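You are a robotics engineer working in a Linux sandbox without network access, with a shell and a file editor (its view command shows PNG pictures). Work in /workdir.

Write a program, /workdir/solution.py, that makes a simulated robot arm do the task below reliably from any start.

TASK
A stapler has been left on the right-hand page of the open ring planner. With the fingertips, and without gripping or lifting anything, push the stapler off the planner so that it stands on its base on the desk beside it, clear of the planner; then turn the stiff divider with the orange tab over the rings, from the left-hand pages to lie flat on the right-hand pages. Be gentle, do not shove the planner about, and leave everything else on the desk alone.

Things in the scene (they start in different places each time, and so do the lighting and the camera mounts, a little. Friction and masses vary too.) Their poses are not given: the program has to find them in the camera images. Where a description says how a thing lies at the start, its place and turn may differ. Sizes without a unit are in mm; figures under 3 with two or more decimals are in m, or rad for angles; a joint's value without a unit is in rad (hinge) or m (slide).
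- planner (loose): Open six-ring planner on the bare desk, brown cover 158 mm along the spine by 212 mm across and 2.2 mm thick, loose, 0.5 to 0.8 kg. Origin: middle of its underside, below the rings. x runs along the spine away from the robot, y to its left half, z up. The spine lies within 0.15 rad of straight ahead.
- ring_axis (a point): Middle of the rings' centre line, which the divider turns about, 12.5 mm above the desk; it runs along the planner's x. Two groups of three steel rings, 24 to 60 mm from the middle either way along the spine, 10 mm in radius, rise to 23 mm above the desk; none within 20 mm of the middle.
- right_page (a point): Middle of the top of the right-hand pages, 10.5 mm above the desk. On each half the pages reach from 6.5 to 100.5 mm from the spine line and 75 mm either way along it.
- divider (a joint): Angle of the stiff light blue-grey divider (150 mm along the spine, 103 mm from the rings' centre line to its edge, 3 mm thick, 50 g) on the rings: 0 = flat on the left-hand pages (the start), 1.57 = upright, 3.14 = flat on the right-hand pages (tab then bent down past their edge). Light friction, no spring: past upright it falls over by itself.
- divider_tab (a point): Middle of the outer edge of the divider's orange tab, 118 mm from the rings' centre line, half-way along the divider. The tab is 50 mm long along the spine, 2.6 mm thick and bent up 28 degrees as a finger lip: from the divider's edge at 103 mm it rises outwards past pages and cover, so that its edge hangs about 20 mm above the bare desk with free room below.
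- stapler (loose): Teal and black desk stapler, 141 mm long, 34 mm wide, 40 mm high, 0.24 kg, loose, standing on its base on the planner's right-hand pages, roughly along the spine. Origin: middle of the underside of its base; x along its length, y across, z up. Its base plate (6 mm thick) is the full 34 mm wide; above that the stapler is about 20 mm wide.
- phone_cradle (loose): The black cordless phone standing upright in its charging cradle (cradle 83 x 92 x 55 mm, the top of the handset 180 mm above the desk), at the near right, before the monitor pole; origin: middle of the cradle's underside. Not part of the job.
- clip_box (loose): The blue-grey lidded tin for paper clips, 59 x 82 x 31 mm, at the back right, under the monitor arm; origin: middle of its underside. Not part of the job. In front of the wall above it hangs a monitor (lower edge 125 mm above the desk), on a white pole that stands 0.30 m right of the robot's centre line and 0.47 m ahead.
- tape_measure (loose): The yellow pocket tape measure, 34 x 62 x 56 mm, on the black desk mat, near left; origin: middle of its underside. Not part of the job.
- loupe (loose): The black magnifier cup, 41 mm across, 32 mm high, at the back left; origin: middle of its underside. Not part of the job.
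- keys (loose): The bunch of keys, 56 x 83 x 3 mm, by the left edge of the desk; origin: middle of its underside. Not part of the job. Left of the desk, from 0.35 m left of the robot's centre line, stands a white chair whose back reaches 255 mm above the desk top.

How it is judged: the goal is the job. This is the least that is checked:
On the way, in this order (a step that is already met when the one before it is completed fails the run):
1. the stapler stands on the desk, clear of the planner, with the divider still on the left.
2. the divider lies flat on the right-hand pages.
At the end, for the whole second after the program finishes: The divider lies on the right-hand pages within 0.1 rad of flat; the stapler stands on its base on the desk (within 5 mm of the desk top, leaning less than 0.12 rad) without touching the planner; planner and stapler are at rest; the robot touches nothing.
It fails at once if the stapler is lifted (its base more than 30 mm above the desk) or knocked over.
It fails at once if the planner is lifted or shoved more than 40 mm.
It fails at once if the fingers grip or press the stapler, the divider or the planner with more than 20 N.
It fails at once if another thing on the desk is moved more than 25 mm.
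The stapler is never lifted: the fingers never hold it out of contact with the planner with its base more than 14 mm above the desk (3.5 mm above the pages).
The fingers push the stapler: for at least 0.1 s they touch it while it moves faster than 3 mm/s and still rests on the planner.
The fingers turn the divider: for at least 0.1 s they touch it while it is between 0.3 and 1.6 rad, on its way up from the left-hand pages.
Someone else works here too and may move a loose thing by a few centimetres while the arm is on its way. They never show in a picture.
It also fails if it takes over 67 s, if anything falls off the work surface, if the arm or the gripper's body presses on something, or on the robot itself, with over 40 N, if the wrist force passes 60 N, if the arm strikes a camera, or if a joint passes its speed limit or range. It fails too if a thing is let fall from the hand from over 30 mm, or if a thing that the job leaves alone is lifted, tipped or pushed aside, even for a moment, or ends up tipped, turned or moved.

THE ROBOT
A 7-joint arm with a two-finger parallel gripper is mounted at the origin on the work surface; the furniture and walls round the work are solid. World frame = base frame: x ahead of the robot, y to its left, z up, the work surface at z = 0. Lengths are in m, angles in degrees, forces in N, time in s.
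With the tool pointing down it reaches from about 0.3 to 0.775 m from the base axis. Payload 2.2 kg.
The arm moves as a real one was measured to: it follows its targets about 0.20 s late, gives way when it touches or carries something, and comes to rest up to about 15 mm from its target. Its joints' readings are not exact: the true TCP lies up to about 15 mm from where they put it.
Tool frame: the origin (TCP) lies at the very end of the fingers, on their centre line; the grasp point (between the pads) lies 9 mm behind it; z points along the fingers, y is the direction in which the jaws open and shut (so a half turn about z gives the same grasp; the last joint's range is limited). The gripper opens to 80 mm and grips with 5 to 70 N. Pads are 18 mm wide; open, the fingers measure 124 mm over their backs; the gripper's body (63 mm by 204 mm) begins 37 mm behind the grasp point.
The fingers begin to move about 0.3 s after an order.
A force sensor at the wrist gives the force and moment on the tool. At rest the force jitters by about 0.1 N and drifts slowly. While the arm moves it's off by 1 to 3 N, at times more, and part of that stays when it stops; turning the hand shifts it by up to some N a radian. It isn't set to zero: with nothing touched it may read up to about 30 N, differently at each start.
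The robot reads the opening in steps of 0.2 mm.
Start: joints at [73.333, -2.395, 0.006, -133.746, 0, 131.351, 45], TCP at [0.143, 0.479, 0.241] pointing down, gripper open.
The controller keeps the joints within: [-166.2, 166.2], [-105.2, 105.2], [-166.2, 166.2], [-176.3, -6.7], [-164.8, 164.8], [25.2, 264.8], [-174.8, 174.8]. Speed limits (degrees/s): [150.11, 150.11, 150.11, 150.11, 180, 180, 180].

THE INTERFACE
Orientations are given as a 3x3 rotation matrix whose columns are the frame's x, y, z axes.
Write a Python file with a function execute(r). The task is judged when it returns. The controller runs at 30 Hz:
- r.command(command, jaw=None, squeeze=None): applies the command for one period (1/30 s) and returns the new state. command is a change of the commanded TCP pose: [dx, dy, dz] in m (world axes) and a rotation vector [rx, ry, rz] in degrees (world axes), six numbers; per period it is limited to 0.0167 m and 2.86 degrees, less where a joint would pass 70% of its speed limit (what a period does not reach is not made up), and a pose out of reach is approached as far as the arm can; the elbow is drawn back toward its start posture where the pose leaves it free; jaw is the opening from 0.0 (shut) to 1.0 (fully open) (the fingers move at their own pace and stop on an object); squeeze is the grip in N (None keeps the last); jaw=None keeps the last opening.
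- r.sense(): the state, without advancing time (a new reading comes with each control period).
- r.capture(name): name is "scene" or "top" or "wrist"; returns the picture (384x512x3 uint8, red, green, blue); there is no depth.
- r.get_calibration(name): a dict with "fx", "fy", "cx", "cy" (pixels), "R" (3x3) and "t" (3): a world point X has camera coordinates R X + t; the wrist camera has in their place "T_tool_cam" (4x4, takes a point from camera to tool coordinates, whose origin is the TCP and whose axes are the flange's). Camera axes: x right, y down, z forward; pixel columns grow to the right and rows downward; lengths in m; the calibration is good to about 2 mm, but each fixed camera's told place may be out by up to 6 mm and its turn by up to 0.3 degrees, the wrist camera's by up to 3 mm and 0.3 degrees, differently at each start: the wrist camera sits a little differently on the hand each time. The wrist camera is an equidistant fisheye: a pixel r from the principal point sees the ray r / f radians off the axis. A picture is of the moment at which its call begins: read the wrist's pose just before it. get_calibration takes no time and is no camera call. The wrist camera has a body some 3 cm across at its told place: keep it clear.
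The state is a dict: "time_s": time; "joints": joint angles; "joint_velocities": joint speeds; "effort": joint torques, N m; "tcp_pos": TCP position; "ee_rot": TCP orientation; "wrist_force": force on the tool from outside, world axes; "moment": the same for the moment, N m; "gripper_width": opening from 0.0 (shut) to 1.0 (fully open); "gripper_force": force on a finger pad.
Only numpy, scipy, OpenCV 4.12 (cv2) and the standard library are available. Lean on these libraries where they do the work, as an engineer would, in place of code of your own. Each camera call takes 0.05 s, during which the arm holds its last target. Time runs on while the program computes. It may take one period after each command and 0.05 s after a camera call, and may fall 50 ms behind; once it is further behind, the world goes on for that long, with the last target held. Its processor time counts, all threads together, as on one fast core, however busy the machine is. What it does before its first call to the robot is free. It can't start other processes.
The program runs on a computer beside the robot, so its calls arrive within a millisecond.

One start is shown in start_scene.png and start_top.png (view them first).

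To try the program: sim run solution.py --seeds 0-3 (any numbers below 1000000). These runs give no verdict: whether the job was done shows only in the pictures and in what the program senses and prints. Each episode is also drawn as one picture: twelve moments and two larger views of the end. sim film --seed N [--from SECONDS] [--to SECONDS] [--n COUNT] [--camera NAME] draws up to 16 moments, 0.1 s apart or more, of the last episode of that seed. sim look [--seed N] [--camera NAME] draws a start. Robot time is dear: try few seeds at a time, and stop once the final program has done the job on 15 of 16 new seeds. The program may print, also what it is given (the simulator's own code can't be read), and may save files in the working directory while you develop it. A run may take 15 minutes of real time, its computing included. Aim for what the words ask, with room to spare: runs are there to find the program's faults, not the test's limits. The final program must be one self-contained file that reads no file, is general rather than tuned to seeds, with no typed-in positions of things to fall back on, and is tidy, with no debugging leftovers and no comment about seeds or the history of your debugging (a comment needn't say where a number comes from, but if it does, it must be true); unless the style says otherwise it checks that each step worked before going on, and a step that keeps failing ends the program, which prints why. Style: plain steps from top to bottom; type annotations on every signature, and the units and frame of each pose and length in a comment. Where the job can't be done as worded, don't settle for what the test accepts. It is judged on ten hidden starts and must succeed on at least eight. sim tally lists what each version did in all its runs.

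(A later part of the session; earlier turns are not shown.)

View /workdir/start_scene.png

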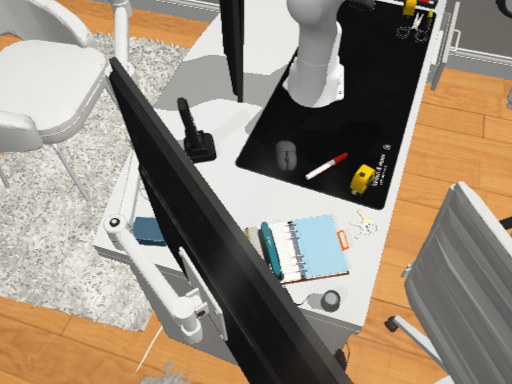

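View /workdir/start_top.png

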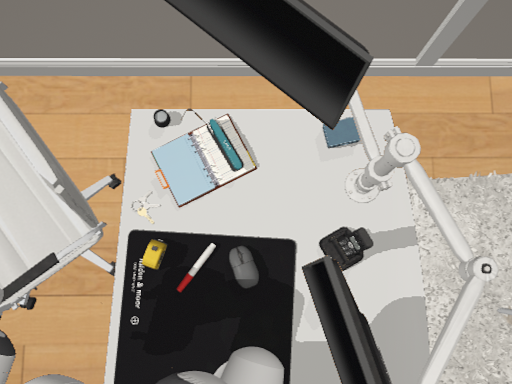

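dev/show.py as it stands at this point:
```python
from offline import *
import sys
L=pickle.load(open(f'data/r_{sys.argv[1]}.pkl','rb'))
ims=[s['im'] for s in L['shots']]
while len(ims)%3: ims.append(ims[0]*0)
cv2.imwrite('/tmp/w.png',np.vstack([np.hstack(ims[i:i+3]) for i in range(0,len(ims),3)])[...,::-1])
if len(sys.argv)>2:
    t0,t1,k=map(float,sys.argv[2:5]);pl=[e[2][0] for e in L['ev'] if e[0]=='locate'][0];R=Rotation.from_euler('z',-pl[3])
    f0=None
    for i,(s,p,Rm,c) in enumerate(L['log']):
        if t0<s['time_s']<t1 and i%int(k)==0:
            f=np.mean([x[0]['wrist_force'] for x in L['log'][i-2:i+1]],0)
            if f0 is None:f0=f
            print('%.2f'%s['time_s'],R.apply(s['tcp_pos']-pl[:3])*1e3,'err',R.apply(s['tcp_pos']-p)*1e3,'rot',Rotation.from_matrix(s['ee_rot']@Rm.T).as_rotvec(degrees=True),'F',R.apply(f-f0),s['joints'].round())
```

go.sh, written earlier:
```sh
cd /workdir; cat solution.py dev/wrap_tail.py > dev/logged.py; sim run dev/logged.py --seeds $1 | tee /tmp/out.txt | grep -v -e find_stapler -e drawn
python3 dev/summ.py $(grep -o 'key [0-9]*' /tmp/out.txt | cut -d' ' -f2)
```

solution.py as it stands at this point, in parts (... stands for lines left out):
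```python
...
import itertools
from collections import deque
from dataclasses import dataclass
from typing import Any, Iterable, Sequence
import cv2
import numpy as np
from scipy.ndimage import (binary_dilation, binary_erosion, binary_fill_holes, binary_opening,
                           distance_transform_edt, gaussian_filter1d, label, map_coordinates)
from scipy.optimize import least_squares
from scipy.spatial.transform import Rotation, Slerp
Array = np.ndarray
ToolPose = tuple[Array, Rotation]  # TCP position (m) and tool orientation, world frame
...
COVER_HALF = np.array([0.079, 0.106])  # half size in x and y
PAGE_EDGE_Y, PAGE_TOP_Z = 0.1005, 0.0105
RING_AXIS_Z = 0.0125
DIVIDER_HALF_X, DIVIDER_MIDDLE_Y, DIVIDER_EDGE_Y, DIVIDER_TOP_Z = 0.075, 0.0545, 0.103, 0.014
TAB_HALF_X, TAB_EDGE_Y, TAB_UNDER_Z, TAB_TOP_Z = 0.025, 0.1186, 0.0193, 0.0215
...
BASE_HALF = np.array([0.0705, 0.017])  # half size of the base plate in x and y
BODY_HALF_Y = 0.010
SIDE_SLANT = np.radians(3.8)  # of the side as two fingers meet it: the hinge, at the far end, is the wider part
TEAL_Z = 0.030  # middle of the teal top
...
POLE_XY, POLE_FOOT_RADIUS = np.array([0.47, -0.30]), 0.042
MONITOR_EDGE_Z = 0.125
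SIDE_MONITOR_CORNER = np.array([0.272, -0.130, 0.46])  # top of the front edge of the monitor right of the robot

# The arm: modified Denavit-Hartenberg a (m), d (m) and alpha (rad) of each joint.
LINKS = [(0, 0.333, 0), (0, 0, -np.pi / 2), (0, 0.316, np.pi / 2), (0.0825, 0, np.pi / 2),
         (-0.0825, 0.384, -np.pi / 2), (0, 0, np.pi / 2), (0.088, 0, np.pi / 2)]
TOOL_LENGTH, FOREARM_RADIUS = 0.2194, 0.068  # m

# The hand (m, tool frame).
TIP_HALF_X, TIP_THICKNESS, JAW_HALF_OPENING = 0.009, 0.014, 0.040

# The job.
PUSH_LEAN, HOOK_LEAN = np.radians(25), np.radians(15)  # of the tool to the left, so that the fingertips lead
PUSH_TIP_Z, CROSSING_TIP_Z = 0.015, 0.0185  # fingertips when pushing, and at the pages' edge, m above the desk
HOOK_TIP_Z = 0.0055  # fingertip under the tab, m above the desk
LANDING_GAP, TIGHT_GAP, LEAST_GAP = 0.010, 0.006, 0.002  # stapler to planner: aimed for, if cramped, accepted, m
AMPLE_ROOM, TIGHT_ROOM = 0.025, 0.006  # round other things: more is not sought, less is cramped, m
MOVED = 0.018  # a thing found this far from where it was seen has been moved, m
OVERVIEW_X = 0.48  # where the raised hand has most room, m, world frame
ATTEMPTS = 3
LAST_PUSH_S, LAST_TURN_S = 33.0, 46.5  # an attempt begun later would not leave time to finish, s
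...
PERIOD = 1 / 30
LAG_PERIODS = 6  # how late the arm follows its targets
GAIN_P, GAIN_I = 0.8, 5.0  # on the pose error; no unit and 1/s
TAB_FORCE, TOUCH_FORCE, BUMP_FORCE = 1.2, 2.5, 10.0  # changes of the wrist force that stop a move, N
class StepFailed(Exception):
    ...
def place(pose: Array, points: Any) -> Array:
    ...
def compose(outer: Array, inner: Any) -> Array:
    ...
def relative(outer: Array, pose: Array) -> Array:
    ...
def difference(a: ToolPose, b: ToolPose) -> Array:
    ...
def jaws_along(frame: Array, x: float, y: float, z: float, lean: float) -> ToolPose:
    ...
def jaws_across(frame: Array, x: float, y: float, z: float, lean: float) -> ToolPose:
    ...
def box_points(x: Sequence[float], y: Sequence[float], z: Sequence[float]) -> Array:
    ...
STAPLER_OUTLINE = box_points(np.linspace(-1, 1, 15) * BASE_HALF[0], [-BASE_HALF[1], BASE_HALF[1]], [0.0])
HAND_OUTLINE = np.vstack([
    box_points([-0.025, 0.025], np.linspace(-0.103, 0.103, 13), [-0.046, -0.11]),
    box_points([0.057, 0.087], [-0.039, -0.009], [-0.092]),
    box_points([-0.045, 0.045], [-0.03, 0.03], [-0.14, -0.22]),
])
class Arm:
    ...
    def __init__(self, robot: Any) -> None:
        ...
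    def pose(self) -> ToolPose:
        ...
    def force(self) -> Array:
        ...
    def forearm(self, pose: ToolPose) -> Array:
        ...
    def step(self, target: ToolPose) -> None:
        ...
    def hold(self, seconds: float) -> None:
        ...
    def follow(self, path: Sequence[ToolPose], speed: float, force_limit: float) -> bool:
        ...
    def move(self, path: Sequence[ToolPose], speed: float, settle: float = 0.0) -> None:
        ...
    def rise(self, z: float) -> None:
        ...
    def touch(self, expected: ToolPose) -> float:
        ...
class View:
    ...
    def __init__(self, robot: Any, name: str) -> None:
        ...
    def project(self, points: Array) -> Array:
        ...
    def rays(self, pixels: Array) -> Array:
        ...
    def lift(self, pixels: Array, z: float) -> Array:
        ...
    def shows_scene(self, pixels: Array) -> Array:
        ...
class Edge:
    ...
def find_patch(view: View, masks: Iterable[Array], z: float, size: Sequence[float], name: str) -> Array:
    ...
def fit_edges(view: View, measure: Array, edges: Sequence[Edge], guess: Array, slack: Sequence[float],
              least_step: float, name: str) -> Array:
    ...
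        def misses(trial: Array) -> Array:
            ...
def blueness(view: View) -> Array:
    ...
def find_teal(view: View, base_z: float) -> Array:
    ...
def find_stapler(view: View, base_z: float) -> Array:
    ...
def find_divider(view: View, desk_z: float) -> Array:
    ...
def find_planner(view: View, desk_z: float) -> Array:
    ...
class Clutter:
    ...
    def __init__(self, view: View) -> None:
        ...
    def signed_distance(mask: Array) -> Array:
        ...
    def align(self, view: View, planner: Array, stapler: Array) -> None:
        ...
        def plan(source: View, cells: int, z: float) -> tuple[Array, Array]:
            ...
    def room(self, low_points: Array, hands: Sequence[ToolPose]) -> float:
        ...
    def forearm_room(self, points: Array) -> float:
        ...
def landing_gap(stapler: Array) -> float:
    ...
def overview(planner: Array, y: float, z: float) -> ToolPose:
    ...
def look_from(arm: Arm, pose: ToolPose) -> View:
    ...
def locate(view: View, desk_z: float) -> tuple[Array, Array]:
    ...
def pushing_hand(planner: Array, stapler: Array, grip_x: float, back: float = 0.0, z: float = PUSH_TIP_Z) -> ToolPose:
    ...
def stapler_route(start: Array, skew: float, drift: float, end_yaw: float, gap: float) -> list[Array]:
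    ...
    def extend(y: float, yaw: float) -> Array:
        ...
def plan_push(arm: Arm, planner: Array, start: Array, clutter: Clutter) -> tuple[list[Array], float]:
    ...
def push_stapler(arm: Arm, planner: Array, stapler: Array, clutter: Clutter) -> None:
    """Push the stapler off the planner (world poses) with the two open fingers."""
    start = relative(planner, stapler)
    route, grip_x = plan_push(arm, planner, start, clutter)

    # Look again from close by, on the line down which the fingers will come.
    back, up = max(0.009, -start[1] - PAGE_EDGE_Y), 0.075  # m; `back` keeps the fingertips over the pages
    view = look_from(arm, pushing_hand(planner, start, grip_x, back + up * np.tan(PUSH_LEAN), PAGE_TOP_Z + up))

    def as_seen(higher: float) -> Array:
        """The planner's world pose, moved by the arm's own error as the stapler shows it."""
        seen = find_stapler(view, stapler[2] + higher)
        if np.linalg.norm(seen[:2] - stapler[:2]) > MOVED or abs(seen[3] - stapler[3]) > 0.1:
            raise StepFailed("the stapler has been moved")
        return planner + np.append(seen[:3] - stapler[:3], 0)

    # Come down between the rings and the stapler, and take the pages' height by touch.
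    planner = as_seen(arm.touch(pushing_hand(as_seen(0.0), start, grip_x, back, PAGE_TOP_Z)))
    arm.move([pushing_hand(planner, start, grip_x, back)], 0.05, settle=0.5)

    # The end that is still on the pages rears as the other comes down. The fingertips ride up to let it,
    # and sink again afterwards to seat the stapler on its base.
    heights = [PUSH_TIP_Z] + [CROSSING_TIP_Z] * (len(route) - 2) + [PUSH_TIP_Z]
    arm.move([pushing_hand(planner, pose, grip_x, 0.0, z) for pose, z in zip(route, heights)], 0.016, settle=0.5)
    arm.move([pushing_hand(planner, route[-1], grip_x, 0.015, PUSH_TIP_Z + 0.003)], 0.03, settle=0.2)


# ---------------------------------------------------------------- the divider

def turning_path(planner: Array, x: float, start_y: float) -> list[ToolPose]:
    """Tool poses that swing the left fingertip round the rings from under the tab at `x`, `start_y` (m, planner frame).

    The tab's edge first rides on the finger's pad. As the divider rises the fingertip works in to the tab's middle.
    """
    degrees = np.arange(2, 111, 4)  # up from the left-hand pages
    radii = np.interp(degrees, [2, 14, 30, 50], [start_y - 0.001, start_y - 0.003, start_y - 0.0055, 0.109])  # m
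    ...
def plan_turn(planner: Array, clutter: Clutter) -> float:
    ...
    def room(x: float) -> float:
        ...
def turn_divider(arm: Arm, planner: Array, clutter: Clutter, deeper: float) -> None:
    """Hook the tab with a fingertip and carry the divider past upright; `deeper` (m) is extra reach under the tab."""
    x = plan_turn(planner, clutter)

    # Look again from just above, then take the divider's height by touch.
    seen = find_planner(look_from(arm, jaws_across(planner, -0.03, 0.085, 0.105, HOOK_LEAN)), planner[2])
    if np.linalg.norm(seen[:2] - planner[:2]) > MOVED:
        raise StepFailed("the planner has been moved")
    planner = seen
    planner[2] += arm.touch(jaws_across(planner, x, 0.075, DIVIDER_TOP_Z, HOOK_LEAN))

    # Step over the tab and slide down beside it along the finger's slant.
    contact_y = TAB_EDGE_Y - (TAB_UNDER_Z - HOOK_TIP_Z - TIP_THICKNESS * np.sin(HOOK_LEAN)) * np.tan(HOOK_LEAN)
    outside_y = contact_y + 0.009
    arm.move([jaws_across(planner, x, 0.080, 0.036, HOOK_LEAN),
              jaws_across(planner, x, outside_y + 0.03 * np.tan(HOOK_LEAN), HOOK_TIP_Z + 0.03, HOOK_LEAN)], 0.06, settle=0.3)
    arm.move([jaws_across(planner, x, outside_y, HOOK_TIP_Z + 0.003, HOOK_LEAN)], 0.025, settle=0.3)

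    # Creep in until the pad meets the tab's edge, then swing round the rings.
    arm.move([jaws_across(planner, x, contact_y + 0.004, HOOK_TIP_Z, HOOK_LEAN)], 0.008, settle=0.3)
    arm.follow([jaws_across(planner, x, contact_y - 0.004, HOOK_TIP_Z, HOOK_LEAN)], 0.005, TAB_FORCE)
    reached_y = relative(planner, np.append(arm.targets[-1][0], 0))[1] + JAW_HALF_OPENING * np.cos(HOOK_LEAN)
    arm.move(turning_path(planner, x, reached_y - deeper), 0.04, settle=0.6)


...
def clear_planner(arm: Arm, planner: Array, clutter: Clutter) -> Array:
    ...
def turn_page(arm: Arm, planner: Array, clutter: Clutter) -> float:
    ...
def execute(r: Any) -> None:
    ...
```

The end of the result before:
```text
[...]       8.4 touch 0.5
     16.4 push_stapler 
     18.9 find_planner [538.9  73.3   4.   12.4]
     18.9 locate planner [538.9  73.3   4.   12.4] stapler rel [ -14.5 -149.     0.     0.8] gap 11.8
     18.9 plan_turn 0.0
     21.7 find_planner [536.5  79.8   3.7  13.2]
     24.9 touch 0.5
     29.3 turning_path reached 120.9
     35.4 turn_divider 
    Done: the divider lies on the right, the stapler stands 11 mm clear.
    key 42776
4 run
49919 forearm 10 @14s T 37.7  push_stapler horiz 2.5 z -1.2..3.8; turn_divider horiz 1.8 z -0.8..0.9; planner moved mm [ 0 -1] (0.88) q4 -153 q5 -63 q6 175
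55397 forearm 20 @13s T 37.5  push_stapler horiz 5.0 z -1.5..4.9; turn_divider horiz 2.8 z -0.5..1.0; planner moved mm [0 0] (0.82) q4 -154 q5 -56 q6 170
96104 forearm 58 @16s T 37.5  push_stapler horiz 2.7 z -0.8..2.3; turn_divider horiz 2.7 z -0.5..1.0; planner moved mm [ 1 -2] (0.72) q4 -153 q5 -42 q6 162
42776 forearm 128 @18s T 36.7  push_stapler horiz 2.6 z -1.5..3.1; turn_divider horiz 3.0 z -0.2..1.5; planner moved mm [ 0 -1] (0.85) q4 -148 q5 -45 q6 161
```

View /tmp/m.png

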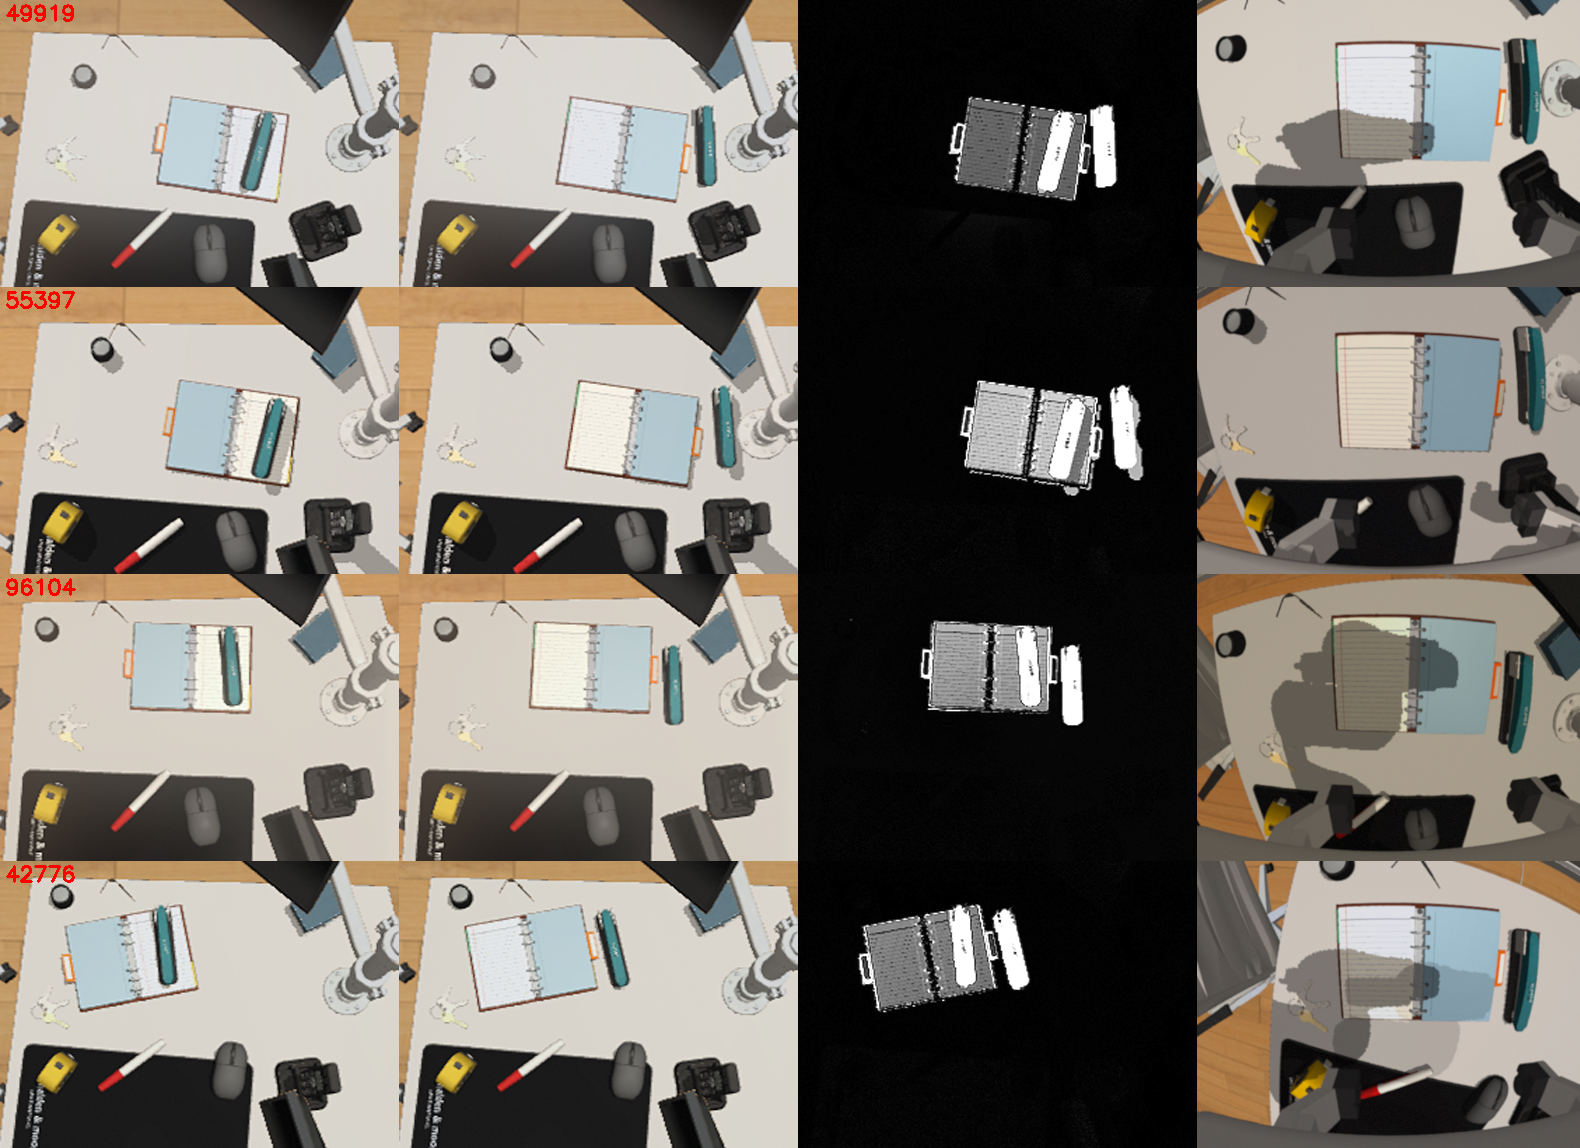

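```bash
cd /workdir; grep -A12 'seed 11: ran' /tmp/out.txt | cut -c1-150; grep -A12 'seed 21: ran' /tmp/out.txt | grep find_st; python3 dev/show.py 42776 26.5 31 4 | cut -c1-110; python3 dev/show.py 55397 9.5 17.2 6 | cut -c1-110
```

View /tmp/w.png

```text
seed 11: ran (41.44 s, 0.29 s of it while the program computed)
  peaks (forces smoothed over 0.04 s; joint_speed as a share of its limit): {'wrist_N': 7.69, 'joint_speed': 0.53}
  printed:
      4.3 find_planner [483.4 -89.4   2.2  -7.8]
      4.3 find_stapler [ 469.  -156.7    2.2  -15.1]
      4.3 find_stapler [ 469.1 -151.8   12.7  -15.1]
      4.3 locate planner [483.4 -89.4   2.2  -7.8] stapler rel [ -5.7 -63.8  10.5  -7.2] gap -76.5
      4.3 plan_push (array([  4.8, -94.5,   0. ,  17. ]), array([  33.7, -146.3,    0. ,   10. ])) grip 0.0 shift [-18.  22.   0.] top-vs-wrist [-18.2
      6.1 find_stapler [ 471.9 -146.5   12.7  -15.4]
      8.7 touch 4.1
      8.7 find_stapler [ 471.7 -141.8   16.7  -15.4]
     17.1 push_stapler 
     19.5 find_planner [482.4 -91.3   1.2  -7.9]
      4.3 find_stapler [ 467.  -155.5    2.9  -14.9]
      4.3 find_stapler [ 467.2 -150.6   13.4  -15. ]
      6.1 find_stapler [ 469.8 -143.8   13.4  -15.2]
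      8.9 find_stapler [ 469.9 -141.9   15.1  -15.2]
26.60 [-2.1 98.6 50. ] err [1.2 0.1 1.2] rot [-0. -0. -0.] F [0. 0. 0.] [  30.   27.   -9. -125.  -21.  148.  
26.73 [-3.2 98.7 47.8] err [0.1 0.5 0.1] rot [-0.1  0.2  0. ] F [ 0.4  0.2 -0. ] [  30.   27.   -9. -125.  -21
26.87 [-4.5 98.2 45.3] err [-1.2  0.9  0.5] rot [-0.3  0.4 -0. ] F [ 0.2 -0.5  0. ] [  30.   28.   -9. -125.  
27.00 [-5.3 96.9 42.5] err [-2.   0.7  1.8] rot [-0.4  0.5 -0.1] F [0.3 0.1 0. ] [  30.   28.   -9. -125.  -21
27.13 [-4.3 95.1 38. ] err [-1.1  0.4  2.1] rot [-0.2  0.2 -0.1] F [0.3 0.  0.8] [  30.   29.  -10. -125.  -21
27.27 [-4.4 93.1 31.4] err [-1.2 -0.2  0.3] rot [-0.   0.1 -0.1] F [ 0.2 -0.3  0.1] [  30.   29.  -10. -125.  
27.40 [-5.3 91.7 25.2] err [-2.1 -0.3 -1.5] rot [-0.   0.2 -0.1] F [ 0.8 -0.  -0.4] [  30.   30.  -10. -125.  
27.53 [-4.3 91.  22.2] err [-1.1 -0.  -1.3] rot [-0.   0.1 -0. ] F [ 0.4  0.  -0.2] [  30.   31.  -10. -125.  
27.67 [-2.5 90.5 21.9] err [ 0.7 -0.   0.1] rot [ 0.  -0.  -0.1] F [ 0.3 -0.1 -0.3] [  30.   31.  -10. -125.  
27.80 [-2.1 90.2 22.1] err [ 1.1 -0.3  0.3] rot [ 0.  -0.1 -0.1] F [ 0.7 -0.  -0.2] [  30.   31.  -10. -125.  
27.93 [-2.2 90.1 21.8] err [ 1.  -0.4  0. ] rot [-0.  -0.  -0.1] F [0.9 0.  0. ] [  30.   31.  -10. -125.  -21
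28.07 [-2.4 90.2 21.5] err [ 0.8 -0.2 -0.3] rot [-0.  -0.  -0.1] F [0.5 0.1 0. ] [  30.   31.  -10. -125.  -21
28.20 [-2.3 90.  21.2] err [ 0.8  0.5 -0.1] rot [-0.  -0.  -0.1] F [ 0.4  0.1 -0.2] [  30.   31.  -10. -125.  
28.33 [-2.2 88.8 20.7] err [1.  0.6 0.3] rot [-0.  -0.1 -0.2] F [ 0.6 -0.  -0. ] [  30.   31.  -10. -125.  -21
28.47 [-2.1 87.1 19.7] err [1.1 0.3 0.1] rot [-0.1 -0.1 -0.3] F [ 0.3 -0.1  0. ] [  30.   31.  -11. -125.  -21
28.60 [-2.1 86.9 18.8] err [ 1.   1.1 -0.2] rot [-0.1 -0.2 -0.2] F [0.5 0.1 0.1] [  30.   31.  -11. -125.  -21
28.73 [-2.1 86.7 18.4] err [ 1.   1.2 -0.4] rot [-0.1 -0.2 -0.2] F [0.5 0.7 0.2] [  30.   31.  -11. -125.  -21
28.87 [-2.2 86.7 18.4] err [ 1.   1.2 -0.5] rot [-0.  -0.2 -0.3] F [0.5 0.9 0.4] [  30.   31.  -11. -125.  -21
29.00 [-2.2 86.7 18.3] err [ 1.   1.1 -0.5] rot [-0.  -0.1 -0.2] F [0.5 1.2 0.3] [  30.   31.  -11. -125.  -21
29.13 [-2.1 86.6 18.3] err [ 1.   1.2 -0.5] rot [ 0.  -0.1 -0.1] F [0.8 1.5 0.5] [  30.   31.  -11. -125.  -20
29.27 [-2.1 86.5 18.3] err [ 1.   1.6 -0.6] rot [ 0.1 -0.1 -0. ] F [0.9 2.1 0.5] [  30.   31.  -11. -125.  -20
29.40 [-2.1 86.5 18.2] err [ 0.  0. -0.] rot [ 0. -0.  0.] F [0.9 2.4 0.5] [  30.   31.  -11. -125.  -20.  153
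29.53 [-2.1 86.5 18.2] err [ 0.1  0.  -0.2] rot [ 0.1 -0.  -0. ] F [0.8 2.3 0.4] [  30.   31.  -11. -125.  -20
29.67 [-2.1 86.5 18.2] err [ 0.2  0.1 -1.2] rot [ 0.1 -0.   0. ] F [0.9 2.5 0.5] [  30.   31.  -11. -125.  -20
29.80 [-2.1 86.4 18.2] err [ 0.4  0.3 -2.8] rot [ 0.1 -0.   0. ] F [0.9 2.8 0.3] [  30.   31.  -11. -125.  -20
29.93 [-1.8 86.4 19.1] err [ 1.   0.5 -4.3] rot [ 0.1 -0.1  0.1] F [ 0.3  2.9 -0.3] [  30.   31.  -11. -125.  
30.07 [-1.4 85.8 22.3] err [ 1.7  0.3 -3.9] rot [ 0.2 -0.3  0.2] F [-0.5  2.7 -0.6] [  30.   31.  -11. -125.  
30.20 [-1.5 84.8 28.4] err [ 1.6 -0.1 -1.4] rot [ 0.2 -0.4  0.1] F [ 0.2  2.6 -0.5] [  30.   30.  -11. -126.  
30.33 [-1.7 83.5 35.3] err [ 1.5 -0.8  1.5] rot [ 0.1 -0.3 -0. ] F [0.8 2.2 0.4] [  30.   29.  -11. -126.  -20
30.47 [-1.8 82.3 40.4] err [ 1.3 -1.1  2. ] rot [-0.  -0.2 -0. ] F [ 1.4  1.6 -0.1] [  30.   28.  -11. -126.  
30.60 [-2.3 81.3 43.4] err [ 0.8 -0.8  0. ] rot [-0.  -0.2 -0. ] F [ 1.3  1.1 -0.1] [  30.   28.  -11. -126.  
30.73 [-3.1 80.1 46.8] err [-0.1 -0.5 -2. ] rot [-0.2  0.  -0. ] F [ 1.1  1.1 -0.2] [  30.   27.  -11. -126.  
30.87 [-3.2 78.  52.8] err [-0.2 -0.8 -1.7] rot [ 0.   0.2 -0.2] F [ 0.8  0.9 -0.3] [  30.   26.  -11. -126.  
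9.68 [ -2.5 -27.3  20.4] err [ 0.3 -1.  -2.5] rot [-0.2 -0.2  0. ] F [0. 0. 0.] [  12.   28.  -20. -134.  -37.
9.88 [ -1.5 -27.7  23.4] err [ 1.3 -1.3  0.6] rot [-0.3 -0.3 -0.1] F [-0.2 -0.1  0.5] [  12.   28.  -20. -134.
10.07 [ -1.6 -27.9  23.8] err [ 1.3 -0.9  0.9] rot [-0.3 -0.2 -0.1] F [-0.7  0.1  0.3] [  12.   28.  -20. -134
10.28 [ -1.9 -28.   23.7] err [1.  0.2 0.8] rot [-0.3 -0.2 -0.1] F [-0.3 -0.2  0.5] [  12.   28.  -20. -134.  
10.47 [ -3.1 -28.3  23.1] err [-0.   1.5  0.3] rot [-0.3 -0.1 -0.2] F [-0.3  0.3  0.1] [  12.   28.  -20. -134
10.68 [ -3.7 -31.5  23. ] err [-0.5  0.5  0.1] rot [-0.2  0.2 -0.1] F [-0.2  0.6  0.3] [  11.   28.  -20. -134
10.88 [ -3.9 -33.3  23. ] err [-0.6  1.2  0.1] rot [-0.2  0.3 -0.1] F [0.1 1.2 0. ] [  11.   28.  -20. -134.  
11.07 [ -3.5 -34.8  22.6] err [-0.3  2.7 -0.5] rot [ 0.2  0.3 -0.8] F [-0.5  1.1  0.6] [  11.   28.  -20. -134
11.28 [ -2.7 -40.9  22.7] err [ 0.2 -0.2 -0.8] rot [ 0.3  0.1 -0.5] F [-0.1  0.9 -0.1] [  11.   28.  -21. -135
11.47 [ -2.9 -46.3  22.6] err [-0.4 -2.  -1.3] rot [ 0.1  0.1 -0.2] F [-0.9  0.8 -0.3] [  11.   28.  -22. -135
11.68 [ -2.1 -48.3  23.2] err [ 0.  -0.1 -1.1] rot [ 0.1  0.1 -0.2] F [-0.1  0.5 -0.9] [  11.   28.  -23. -136
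11.88 [ -1.5 -53.2  24.4] err [ 0.2 -0.8 -0.4] rot [ 0. -0. -0.] F [-0.2  0.3 -0.3] [  11.   28.  -24. -136.  
12.07 [ -1.8 -57.3  25.1] err [-0.5 -0.5 -0.1] rot [ 0.1  0.  -0. ] F [-0.4  0.9 -0.4] [  11.   28.  -25. -137
12.28 [ -1.1 -61.5  26.5] err [-0.1 -0.2  0.8] rot [ 0.1 -0.  -0. ] F [-0.6  0.4 -0.7] [  11.   28.  -26. -137
12.47 [ -0.6 -66.3  28.5] err [-0.  -0.4  2.2] rot [ 0.  -0.1 -0.1] F [-0.3  0.5  0.2] [  11.   28.  -28. -137
12.68 [ -0.1 -69.7  29.7] err [-1.4  0.5  3.3] rot [ 0.1 -0.1  0.3] F [-0.7  0.  -0.4] [  11.   28.  -29. -137
12.88 [ -0.1 -70.3  28.8] err [-4.   3.9  2.4] rot [0.1 0.  0.6] F [-0.7  1.6  1.3] [  11.   28.  -29. -137.  
13.07 [  3.9 -75.8  29.4] err [-2.4  2.6  3. ] rot [-0.1 -0.1  0.4] F [-1.3  1.8  3.1] [  10.   28.  -29. -137
13.28 [  8.7 -86.   28. ] err [-0.1 -3.5  1.7] rot [-0.2 -0.  -0. ] F [-2.2  2.   3.7] [   9.   29.  -29. -136
13.47 [ 10.  -86.6  24.7] err [-1.2 -0.1 -1.7] rot [-0.   0.2  0.1] F [-1.1  1.1  0.9] [   9.   30.  -29. -135
13.68 [ 12.9 -89.4  24.6] err [-0.7  1.1 -1.8] rot [-0.   0.2 -0.1] F [-1.7  0.9  0. ] [   9.   30.  -29. -135
13.88 [ 16.3 -95.5  26.2] err [ 0.4 -1.2  0.2] rot [ 0.  -0.1  0.1] F [-1.3  0.9  0.3] [   8.   30.  -29. -134
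14.07 [ 18.  -97.7  26. ] err [-0.2  0.2  0.5] rot [ 0.2 -0.2  0.2] F [-1.7  1.5  1.5] [   8.   31.  -29. -134
14.28 [ 20.3 -98.8  24.7] err [ 0.   2.5 -0.4] rot [ 0.4 -0.4  0.3] F [-2.2  2.2  2. ] [   8.   31.  -28. -134
14.47 [  23.4 -103.7   25.1] err [1.2 0.9 0.5] rot [ 0.1 -0.3  0.1] F [-1.7  2.1  1.6] [   8.   31.  -28. -133
14.68 [  25.3 -107.2   24.8] err [1.3 0.4 0.5] rot [ 0.1 -0.2  0.1] F [-1.5  3.1  3.1] [   8.   32.  -28. -132
14.88 [  26.1 -108.5   24.7] err [0.5 1.7 0.8] rot [ 0.1 -0.1  0.1] F [-1.7  3.8  3.5] [   8.   32.  -28. -132
15.07 [  27.6 -111.6   24.7] err [0.5 1.  1.1] rot [ 0.  -0.1  0. ] F [-1.9  3.6  4.1] [   7.   32.  -28. -132
15.28 [  28.8 -114.1   24.3] err [0.5 0.5 1. ] rot [ 0.  -0.1  0. ] F [-2.3  4.3  4.7] [   7.   32.  -28. -132
15.47 [  29.5 -115.2   23.8] err [0.2 1.  0.7] rot [ 0.1 -0.1  0. ] F [-2.4  4.5  5.3] [   7.   33.  -28. -131
15.68 [  30.3 -116.6   23.2] err [0.3 0.8 0.2] rot [ 0.1 -0.  -0. ] F [-1.5  4.5  5.1] [   7.   33.  -28. -131
15.88 [  30.8 -119.8   20.9] err [ 0.3 -1.6 -2. ] rot [-0.   0.1 -0.1] F [-0.2  1.7  2. ] [   7.   33.  -28. -
16.07 [  29.9 -121.6   18. ] err [-0.7 -3.2 -4.9] rot [-0.1  0.4 -0.2] F [-0.   1.1 -0.6] [   7.   34.  -28. -
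16.27 [  30.3 -121.4   18.2] err [-0.4 -3.1 -4.7] rot [-0.1  0.4 -0.2] F [-0.8  0.5 -0.5] [   7.   34.  -28. -
16.48 [  31.7 -120.1   19.8] err [ 1.  -1.7 -3.1] rot [-0.2  0.2 -0.1] F [-0.9  0.6 -0.8] [   7.   34.  -28. -
16.68 [  34.5 -118.2   23.7] err [ 4.2 -1.3  0.5] rot [-0.3 -0.2  0.1] F [-0.4 -0.1  0.3] [   8.   33.  -29. -
16.88 [  32.2 -112.4   24.6] err [ 3.9 -3.5 -0.2] rot [-0.1 -0.1  0.4] F [-0.1 -0.3  0.1] [   9.   33.  -29. -
17.07 [  26.7 -102.3   24.6] err [-0.3  1.5 -1.3] rot [0.1 0.3 0.8] F [-0.3 -0.3 -0.5] [  10.   32.  -29. -132
```

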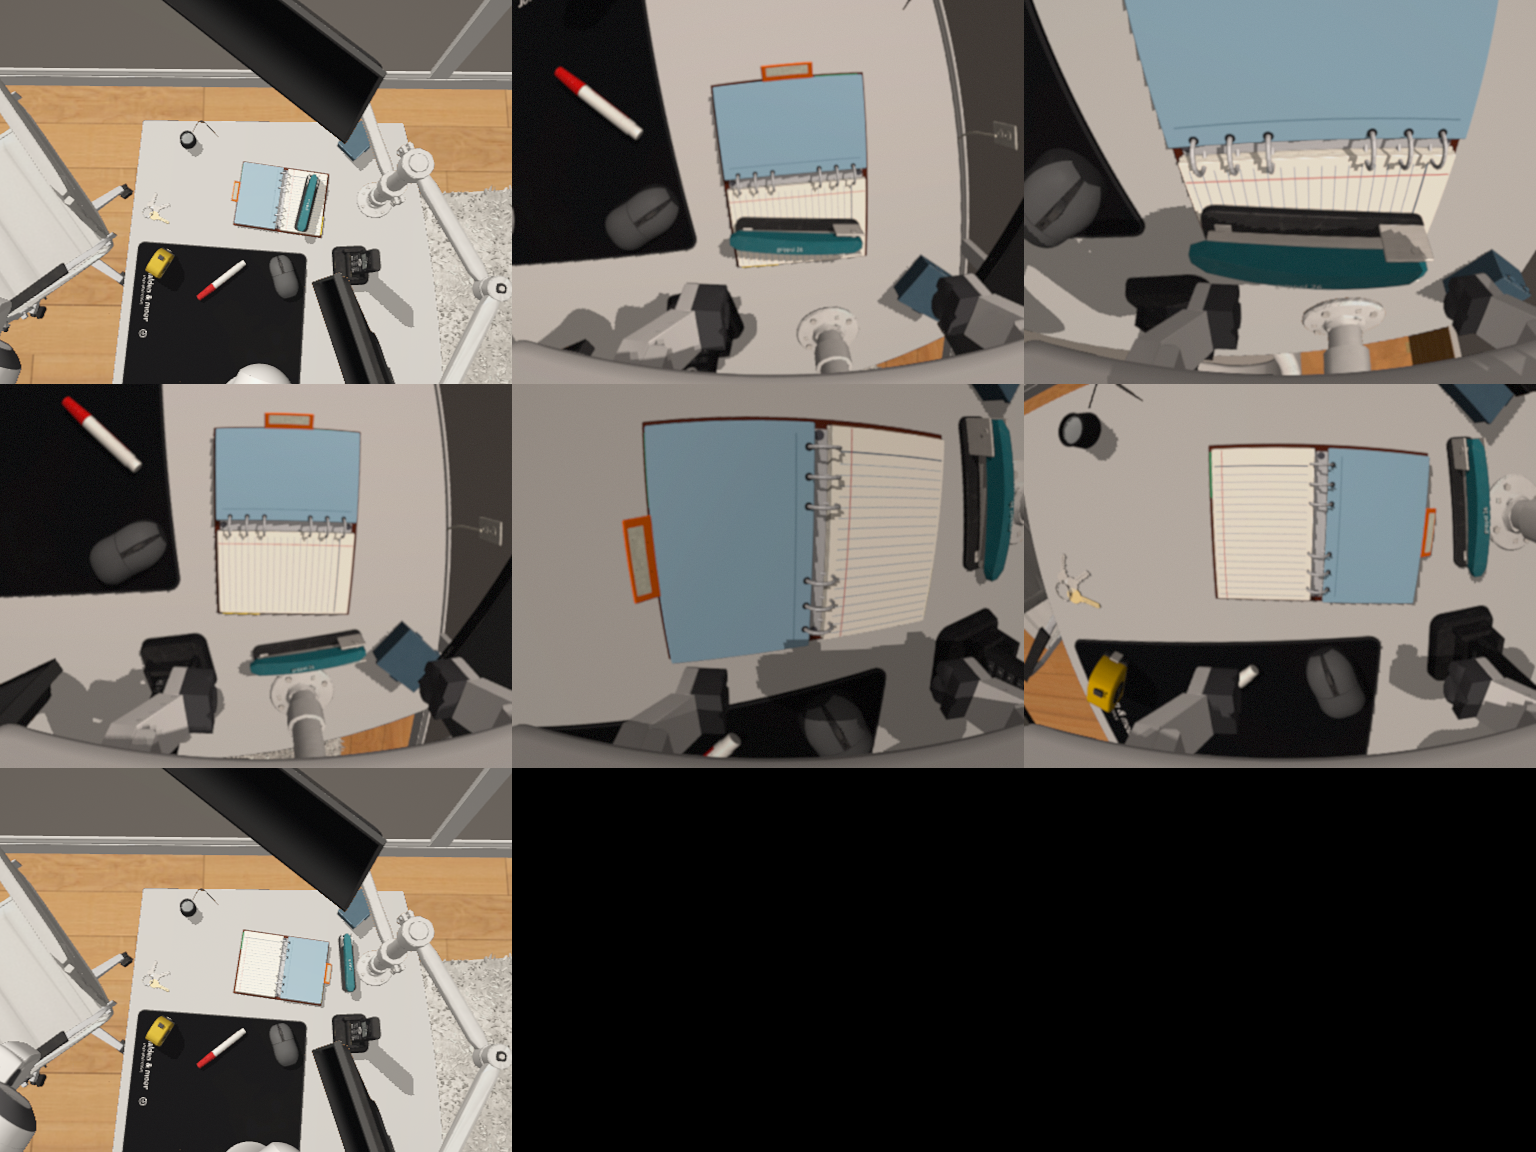

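```bash
cd /workdir; sim film --seed 11 --from 12.6 --to 16.2 --n 12 --camera wrist; sim film --seed 11 --from 13.4 --to 16.2 --n 4 --camera top
```

```text
picture: /workdir/pics/part_3_11.png
picture: /workdir/pics/part_4_11.png
```

View /workdir/pics/part_3_11.png

View /workdir/pics/part_4_11.png

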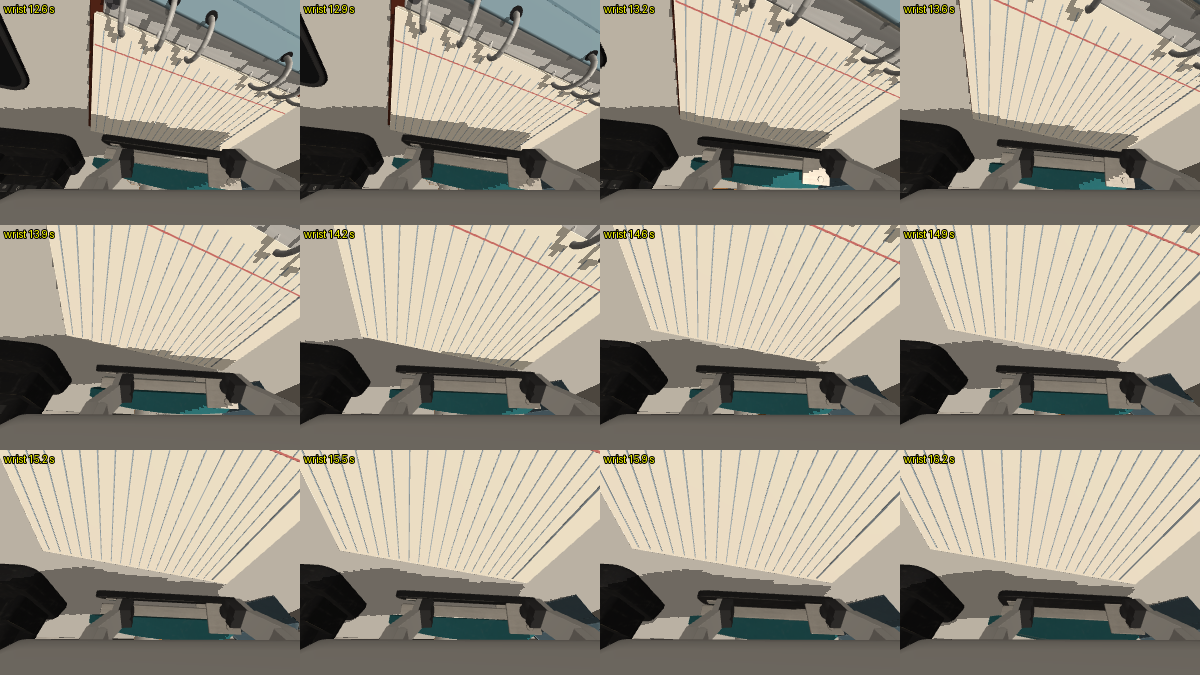

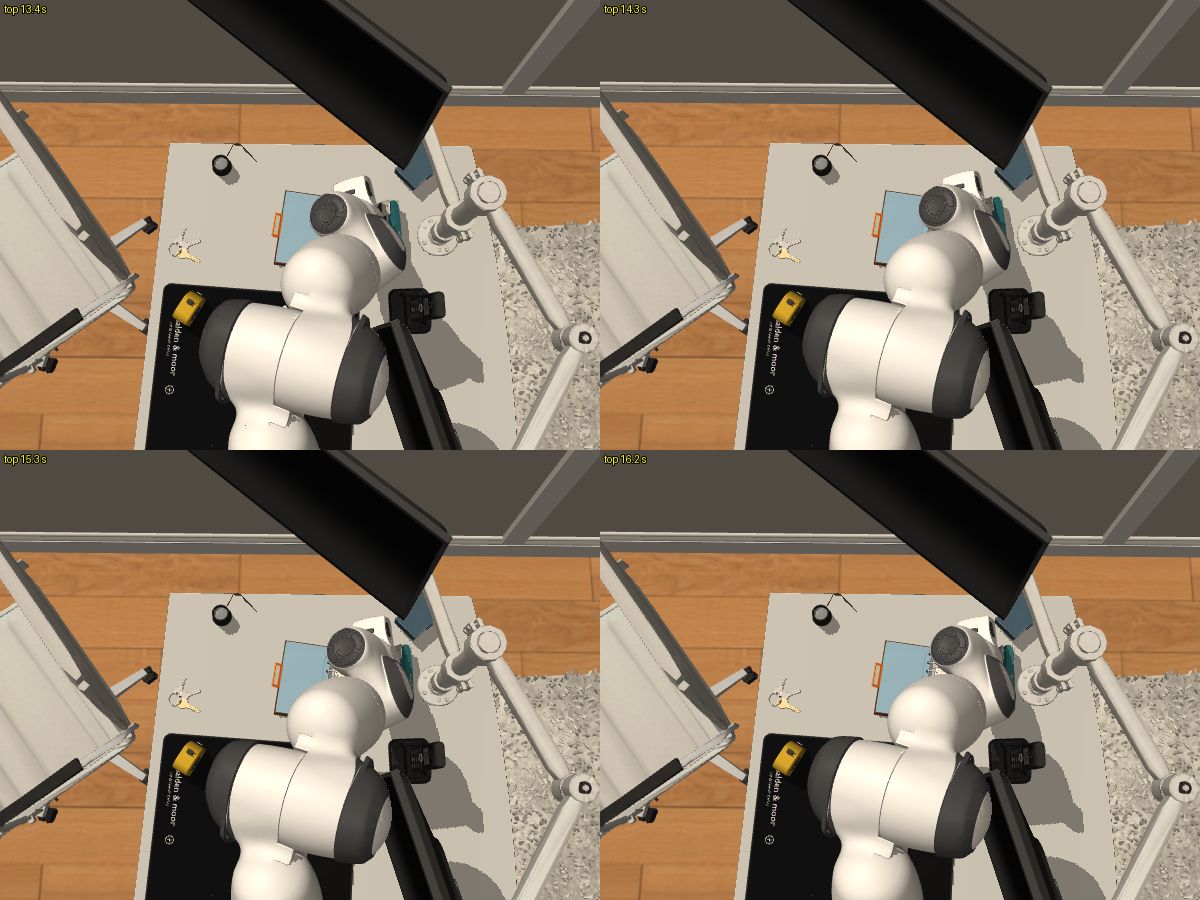

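```bash
cd /workdir; python3 - <<'E'
s=open('solution.py').read()
def rep(a,b):
    global s
    assert s.count(a)==1,(a,s.count(a))
    s=s.replace(a,b)
def between(a,b,new):
    global s
    i=s.index(a);j=s.index(b,i) if b else len(s);s=s[:i]+new+s[j:]
rep("0.2194, 0.068","0.2194, 0.075")
rep("TOOL_LENGTH, FOREARM_RADIUS = 0.2194, 0.075  # m","TOOL_LENGTH, FOREARM_RADIUS = 0.2194, 0.075  # m; the radius allows for the elbow's drift")
between("PUSH_TIP_Z, CROSSING_TIP_Z","HOOK_TIP_Z","PUSH_TIP_Z = 0.0145  # fingertips when pushing, m above the desk: just over the base plate, so it cannot rear far\n")
between("    # The end that is still","\n\n# ---------------------------------------------------------------- the divider",'''    # The stapler comes off the edge leaning. Ease off so that it settles on its base, then push the last bit.
    *crossing, goal = route
    if len(crossing) > 1:
        arm.move([pushing_hand(planner, pose, grip_x) for pose in crossing]
                 + [pushing_hand(planner, goal, grip_x, 0.004)], 0.016, settle=0.3)
        arm.move([pushing_hand(planner, goal, grip_x, 0.017)], 0.015, settle=0.3)
    arm.move([pushing_hand(planner, goal, grip_x)], 0.012, settle=0.4)
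    arm.move([pushing_hand(planner, goal, grip_x, 0.015, PUSH_TIP_Z + 0.003)], 0.03, settle=0.2)
''')
rep("outside_y = contact_y + 0.009","outside_y = contact_y + 0.012")
rep("contact_y + 0.004, HOOK_TIP_Z","contact_y + 0.007, HOOK_TIP_Z")
rep("contact_y - 0.004, HOOK_TIP_Z, HOOK_LEAN)], 0.005","contact_y - 0.004, HOOK_TIP_Z, HOOK_LEAN)], 0.006")
open('solution.py','w').write(s)
E
bash dev/go.sh 11,30-32
```

View /tmp/m.png

```text
seed 11: ran (44.34 s, 0.29 s of it while the program computed)
  peaks (forces smoothed over 0.04 s; joint_speed as a share of its limit): {'wrist_N': 7.3, 'joint_speed': 0.53}
  printed:
      4.3 find_planner [483.4 -89.4   2.2  -7.8]
      4.3 locate planner [483.4 -89.4   2.2  -7.8] stapler rel [ -5.7 -63.8  10.5  -7.2] gap -76.5
      4.3 plan_push (array([  4.8, -94.5,   0. ,  17. ]), array([  33.7, -146.3,    0. ,   10. ])) grip 0.0 shift [-18.  22.   0.] top-vs-wrist [-18.2  20.5] room 15 arm [17, 33]
      8.7 touch 4.1
     19.6 push_stapler 
     22.1 find_planner [482.5 -91.2   1.4  -7.9]
     22.1 locate planner [482.5 -91.2   1.4  -7.9] stapler rel [  33.6 -158.4    0.     9.9] gap 22.0
     22.1 plan_turn 0.0
     24.9 find_planner [480.2 -79.9   3.1  -7.1]
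     28.0 touch 0.6
     32.9 turning_path reached 120.0
     39.0 turn_divider 
    Done: the divider lies on the right, the stapler stands 21 mm clear.
    key 55397
seed 30: ran (44.63 s, 0.34 s of it while the program computed)
  peaks (forces smoothed over 0.04 s; joint_speed as a share of its limit): {'wrist_N': 8.07, 'joint_speed': 0.49}
  printed:
      4.4 find_planner [480.2 -79.9   1.5 -11.8]
      4.4 locate planner [480.2 -79.9   1.5 -11.8] stapler rel [  2.2 -64.2  10.5  -7.3] gap -76.1
      4.4 plan_push (array([ 12.6, -94.5,   0. ,  17. ]), array([  40.8, -145. ,    0. ,   10. ])) grip 0.0 shift [-14.  16.   0.] top-vs-wrist [-14.3  16. ] room 16 arm [26, 34]
      8.8 touch 4.8
     19.6 push_stapler 
     22.0 find_planner [479.1 -81.5   1.  -11.8]
     22.0 locate planner [479.1 -81.5   1.  -11.8] stapler rel [  40.  -154.9    0.    10. ] gap 19.9
     22.0 plan_turn 0.0
     24.8 find_planner [480.2 -71.6   2.4 -11. ]
     28.0 touch 1.2
     33.2 turning_path reached 118.3
     39.3 turn_divider 
    Done: the divider lies on the right, the stapler stands 19 mm clear.
    key 40158
seed 31: ran (43.14 s, 0.33 s of it while the program computed)
  peaks (forces smoothed over 0.04 s; joint_speed as a share of its limit): {'wrist_N': 8.6, 'joint_speed': 0.6}
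  printed:
      4.0 find_planner [519.7  14.2   4.6  18.8]
      4.0 locate planner [519.7  14.2   4.6  18.8] stapler rel [ -0.1 -71.8  10.5  -6.5] gap -68.1
      4.0 plan_push (array([ -4.8, -94.5,   0. , -17. ]), array([ -16.3, -146.6,    0. ,    0. ])) grip 0.0 shift [-8. 16.  0.] top-vs-wrist [-8.1 14.2] room 55 arm [133, 93]
      8.7 touch 0.2
     18.8 push_stapler 
     21.2 find_planner [518.9  12.    3.8  18.7]
     21.2 locate planner [518.9  12.    3.8  18.7] stapler rel [ -12.8 -153.9    0.     0. ] gap 17.3
     21.2 plan_turn 0.0
     24.1 find_planner [518.   19.    4.5  19.7]
     27.3 touch -1.0
     32.1 turning_path reached 121.6
     38.2 turn_divider 
    Done: the divider lies on the right, the stapler stands 17 mm clear.
    key 98750
seed 32: ran (44.97 s, 0.35 s of it while the program computed)
  peaks (forces smoothed over 0.04 s; joint_speed as a share of its limit): {'wrist_N': 9.5, 'joint_speed': 0.52}
  printed:
      4.2 find_planner [534.1 -51.9   6.6   3.1]
      4.2 locate planner [534.1 -51.9   6.6   3.1] stapler rel [  2.  -62.8  10.5   2.1] gap -74.9
      4.2 plan_push (array([ -0.4, -94.5,   0. ,  17. ]), array([   0.5, -151.6,    0. ,   10. ])) grip -0.01 shift [-10.  26.   0.] top-vs-wrist [-10.7  25.4] room 19 arm [56, 61]
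      9.0 touch -1.7
     19.9 push_stapler 
     22.4 find_planner [532.8 -54.6   4.6   2.9]
     22.4 locate planner [532.8 -54.6   4.6   2.9] stapler rel [   5.7 -161.4    0.    11.2] gap 19.3
     22.4 plan_turn 0.0
     25.2 find_planner [535.  -44.6   5.3   3.7]
     28.5 touch -1.4
     33.8 turning_path reached 118.0
     39.8 turn_divider 
    Done: the divider lies on the right, the stapler stands 19 mm clear.
    key 33516
4 run
55397 forearm 14 @13s T 40.4  push_stapler horiz 3.2 z -1.5..2.2; turn_divider horiz 2.1 z -0.7..1.3; planner moved mm [0 0] (0.82) q4 -154 q5 -56 q6 170
40158 forearm 21 @14s T 40.6  push_stapler horiz 3.3 z -1.3..2.3; turn_divider horiz 1.7 z -0.7..1.4; planner moved mm [ 0 -1] (0.79) q4 -153 q5 -54 q6 167
98750 forearm 91 @21s T 39.6  push_stapler horiz 4.6 z -0.9..7.4; turn_divider horiz 3.6 z -1.3..0.4; planner moved mm [0 0] (0.88) q4 -151 q5 -55 q6 171
33516 forearm 63 @22s T 41.2  push_stapler horiz 2.1 z -1.4..2.1; turn_divider horiz 2.9 z -0.6..1.2; planner moved mm [ 0 -1] (0.90) q4 -153 q5 -48 q6 175
```

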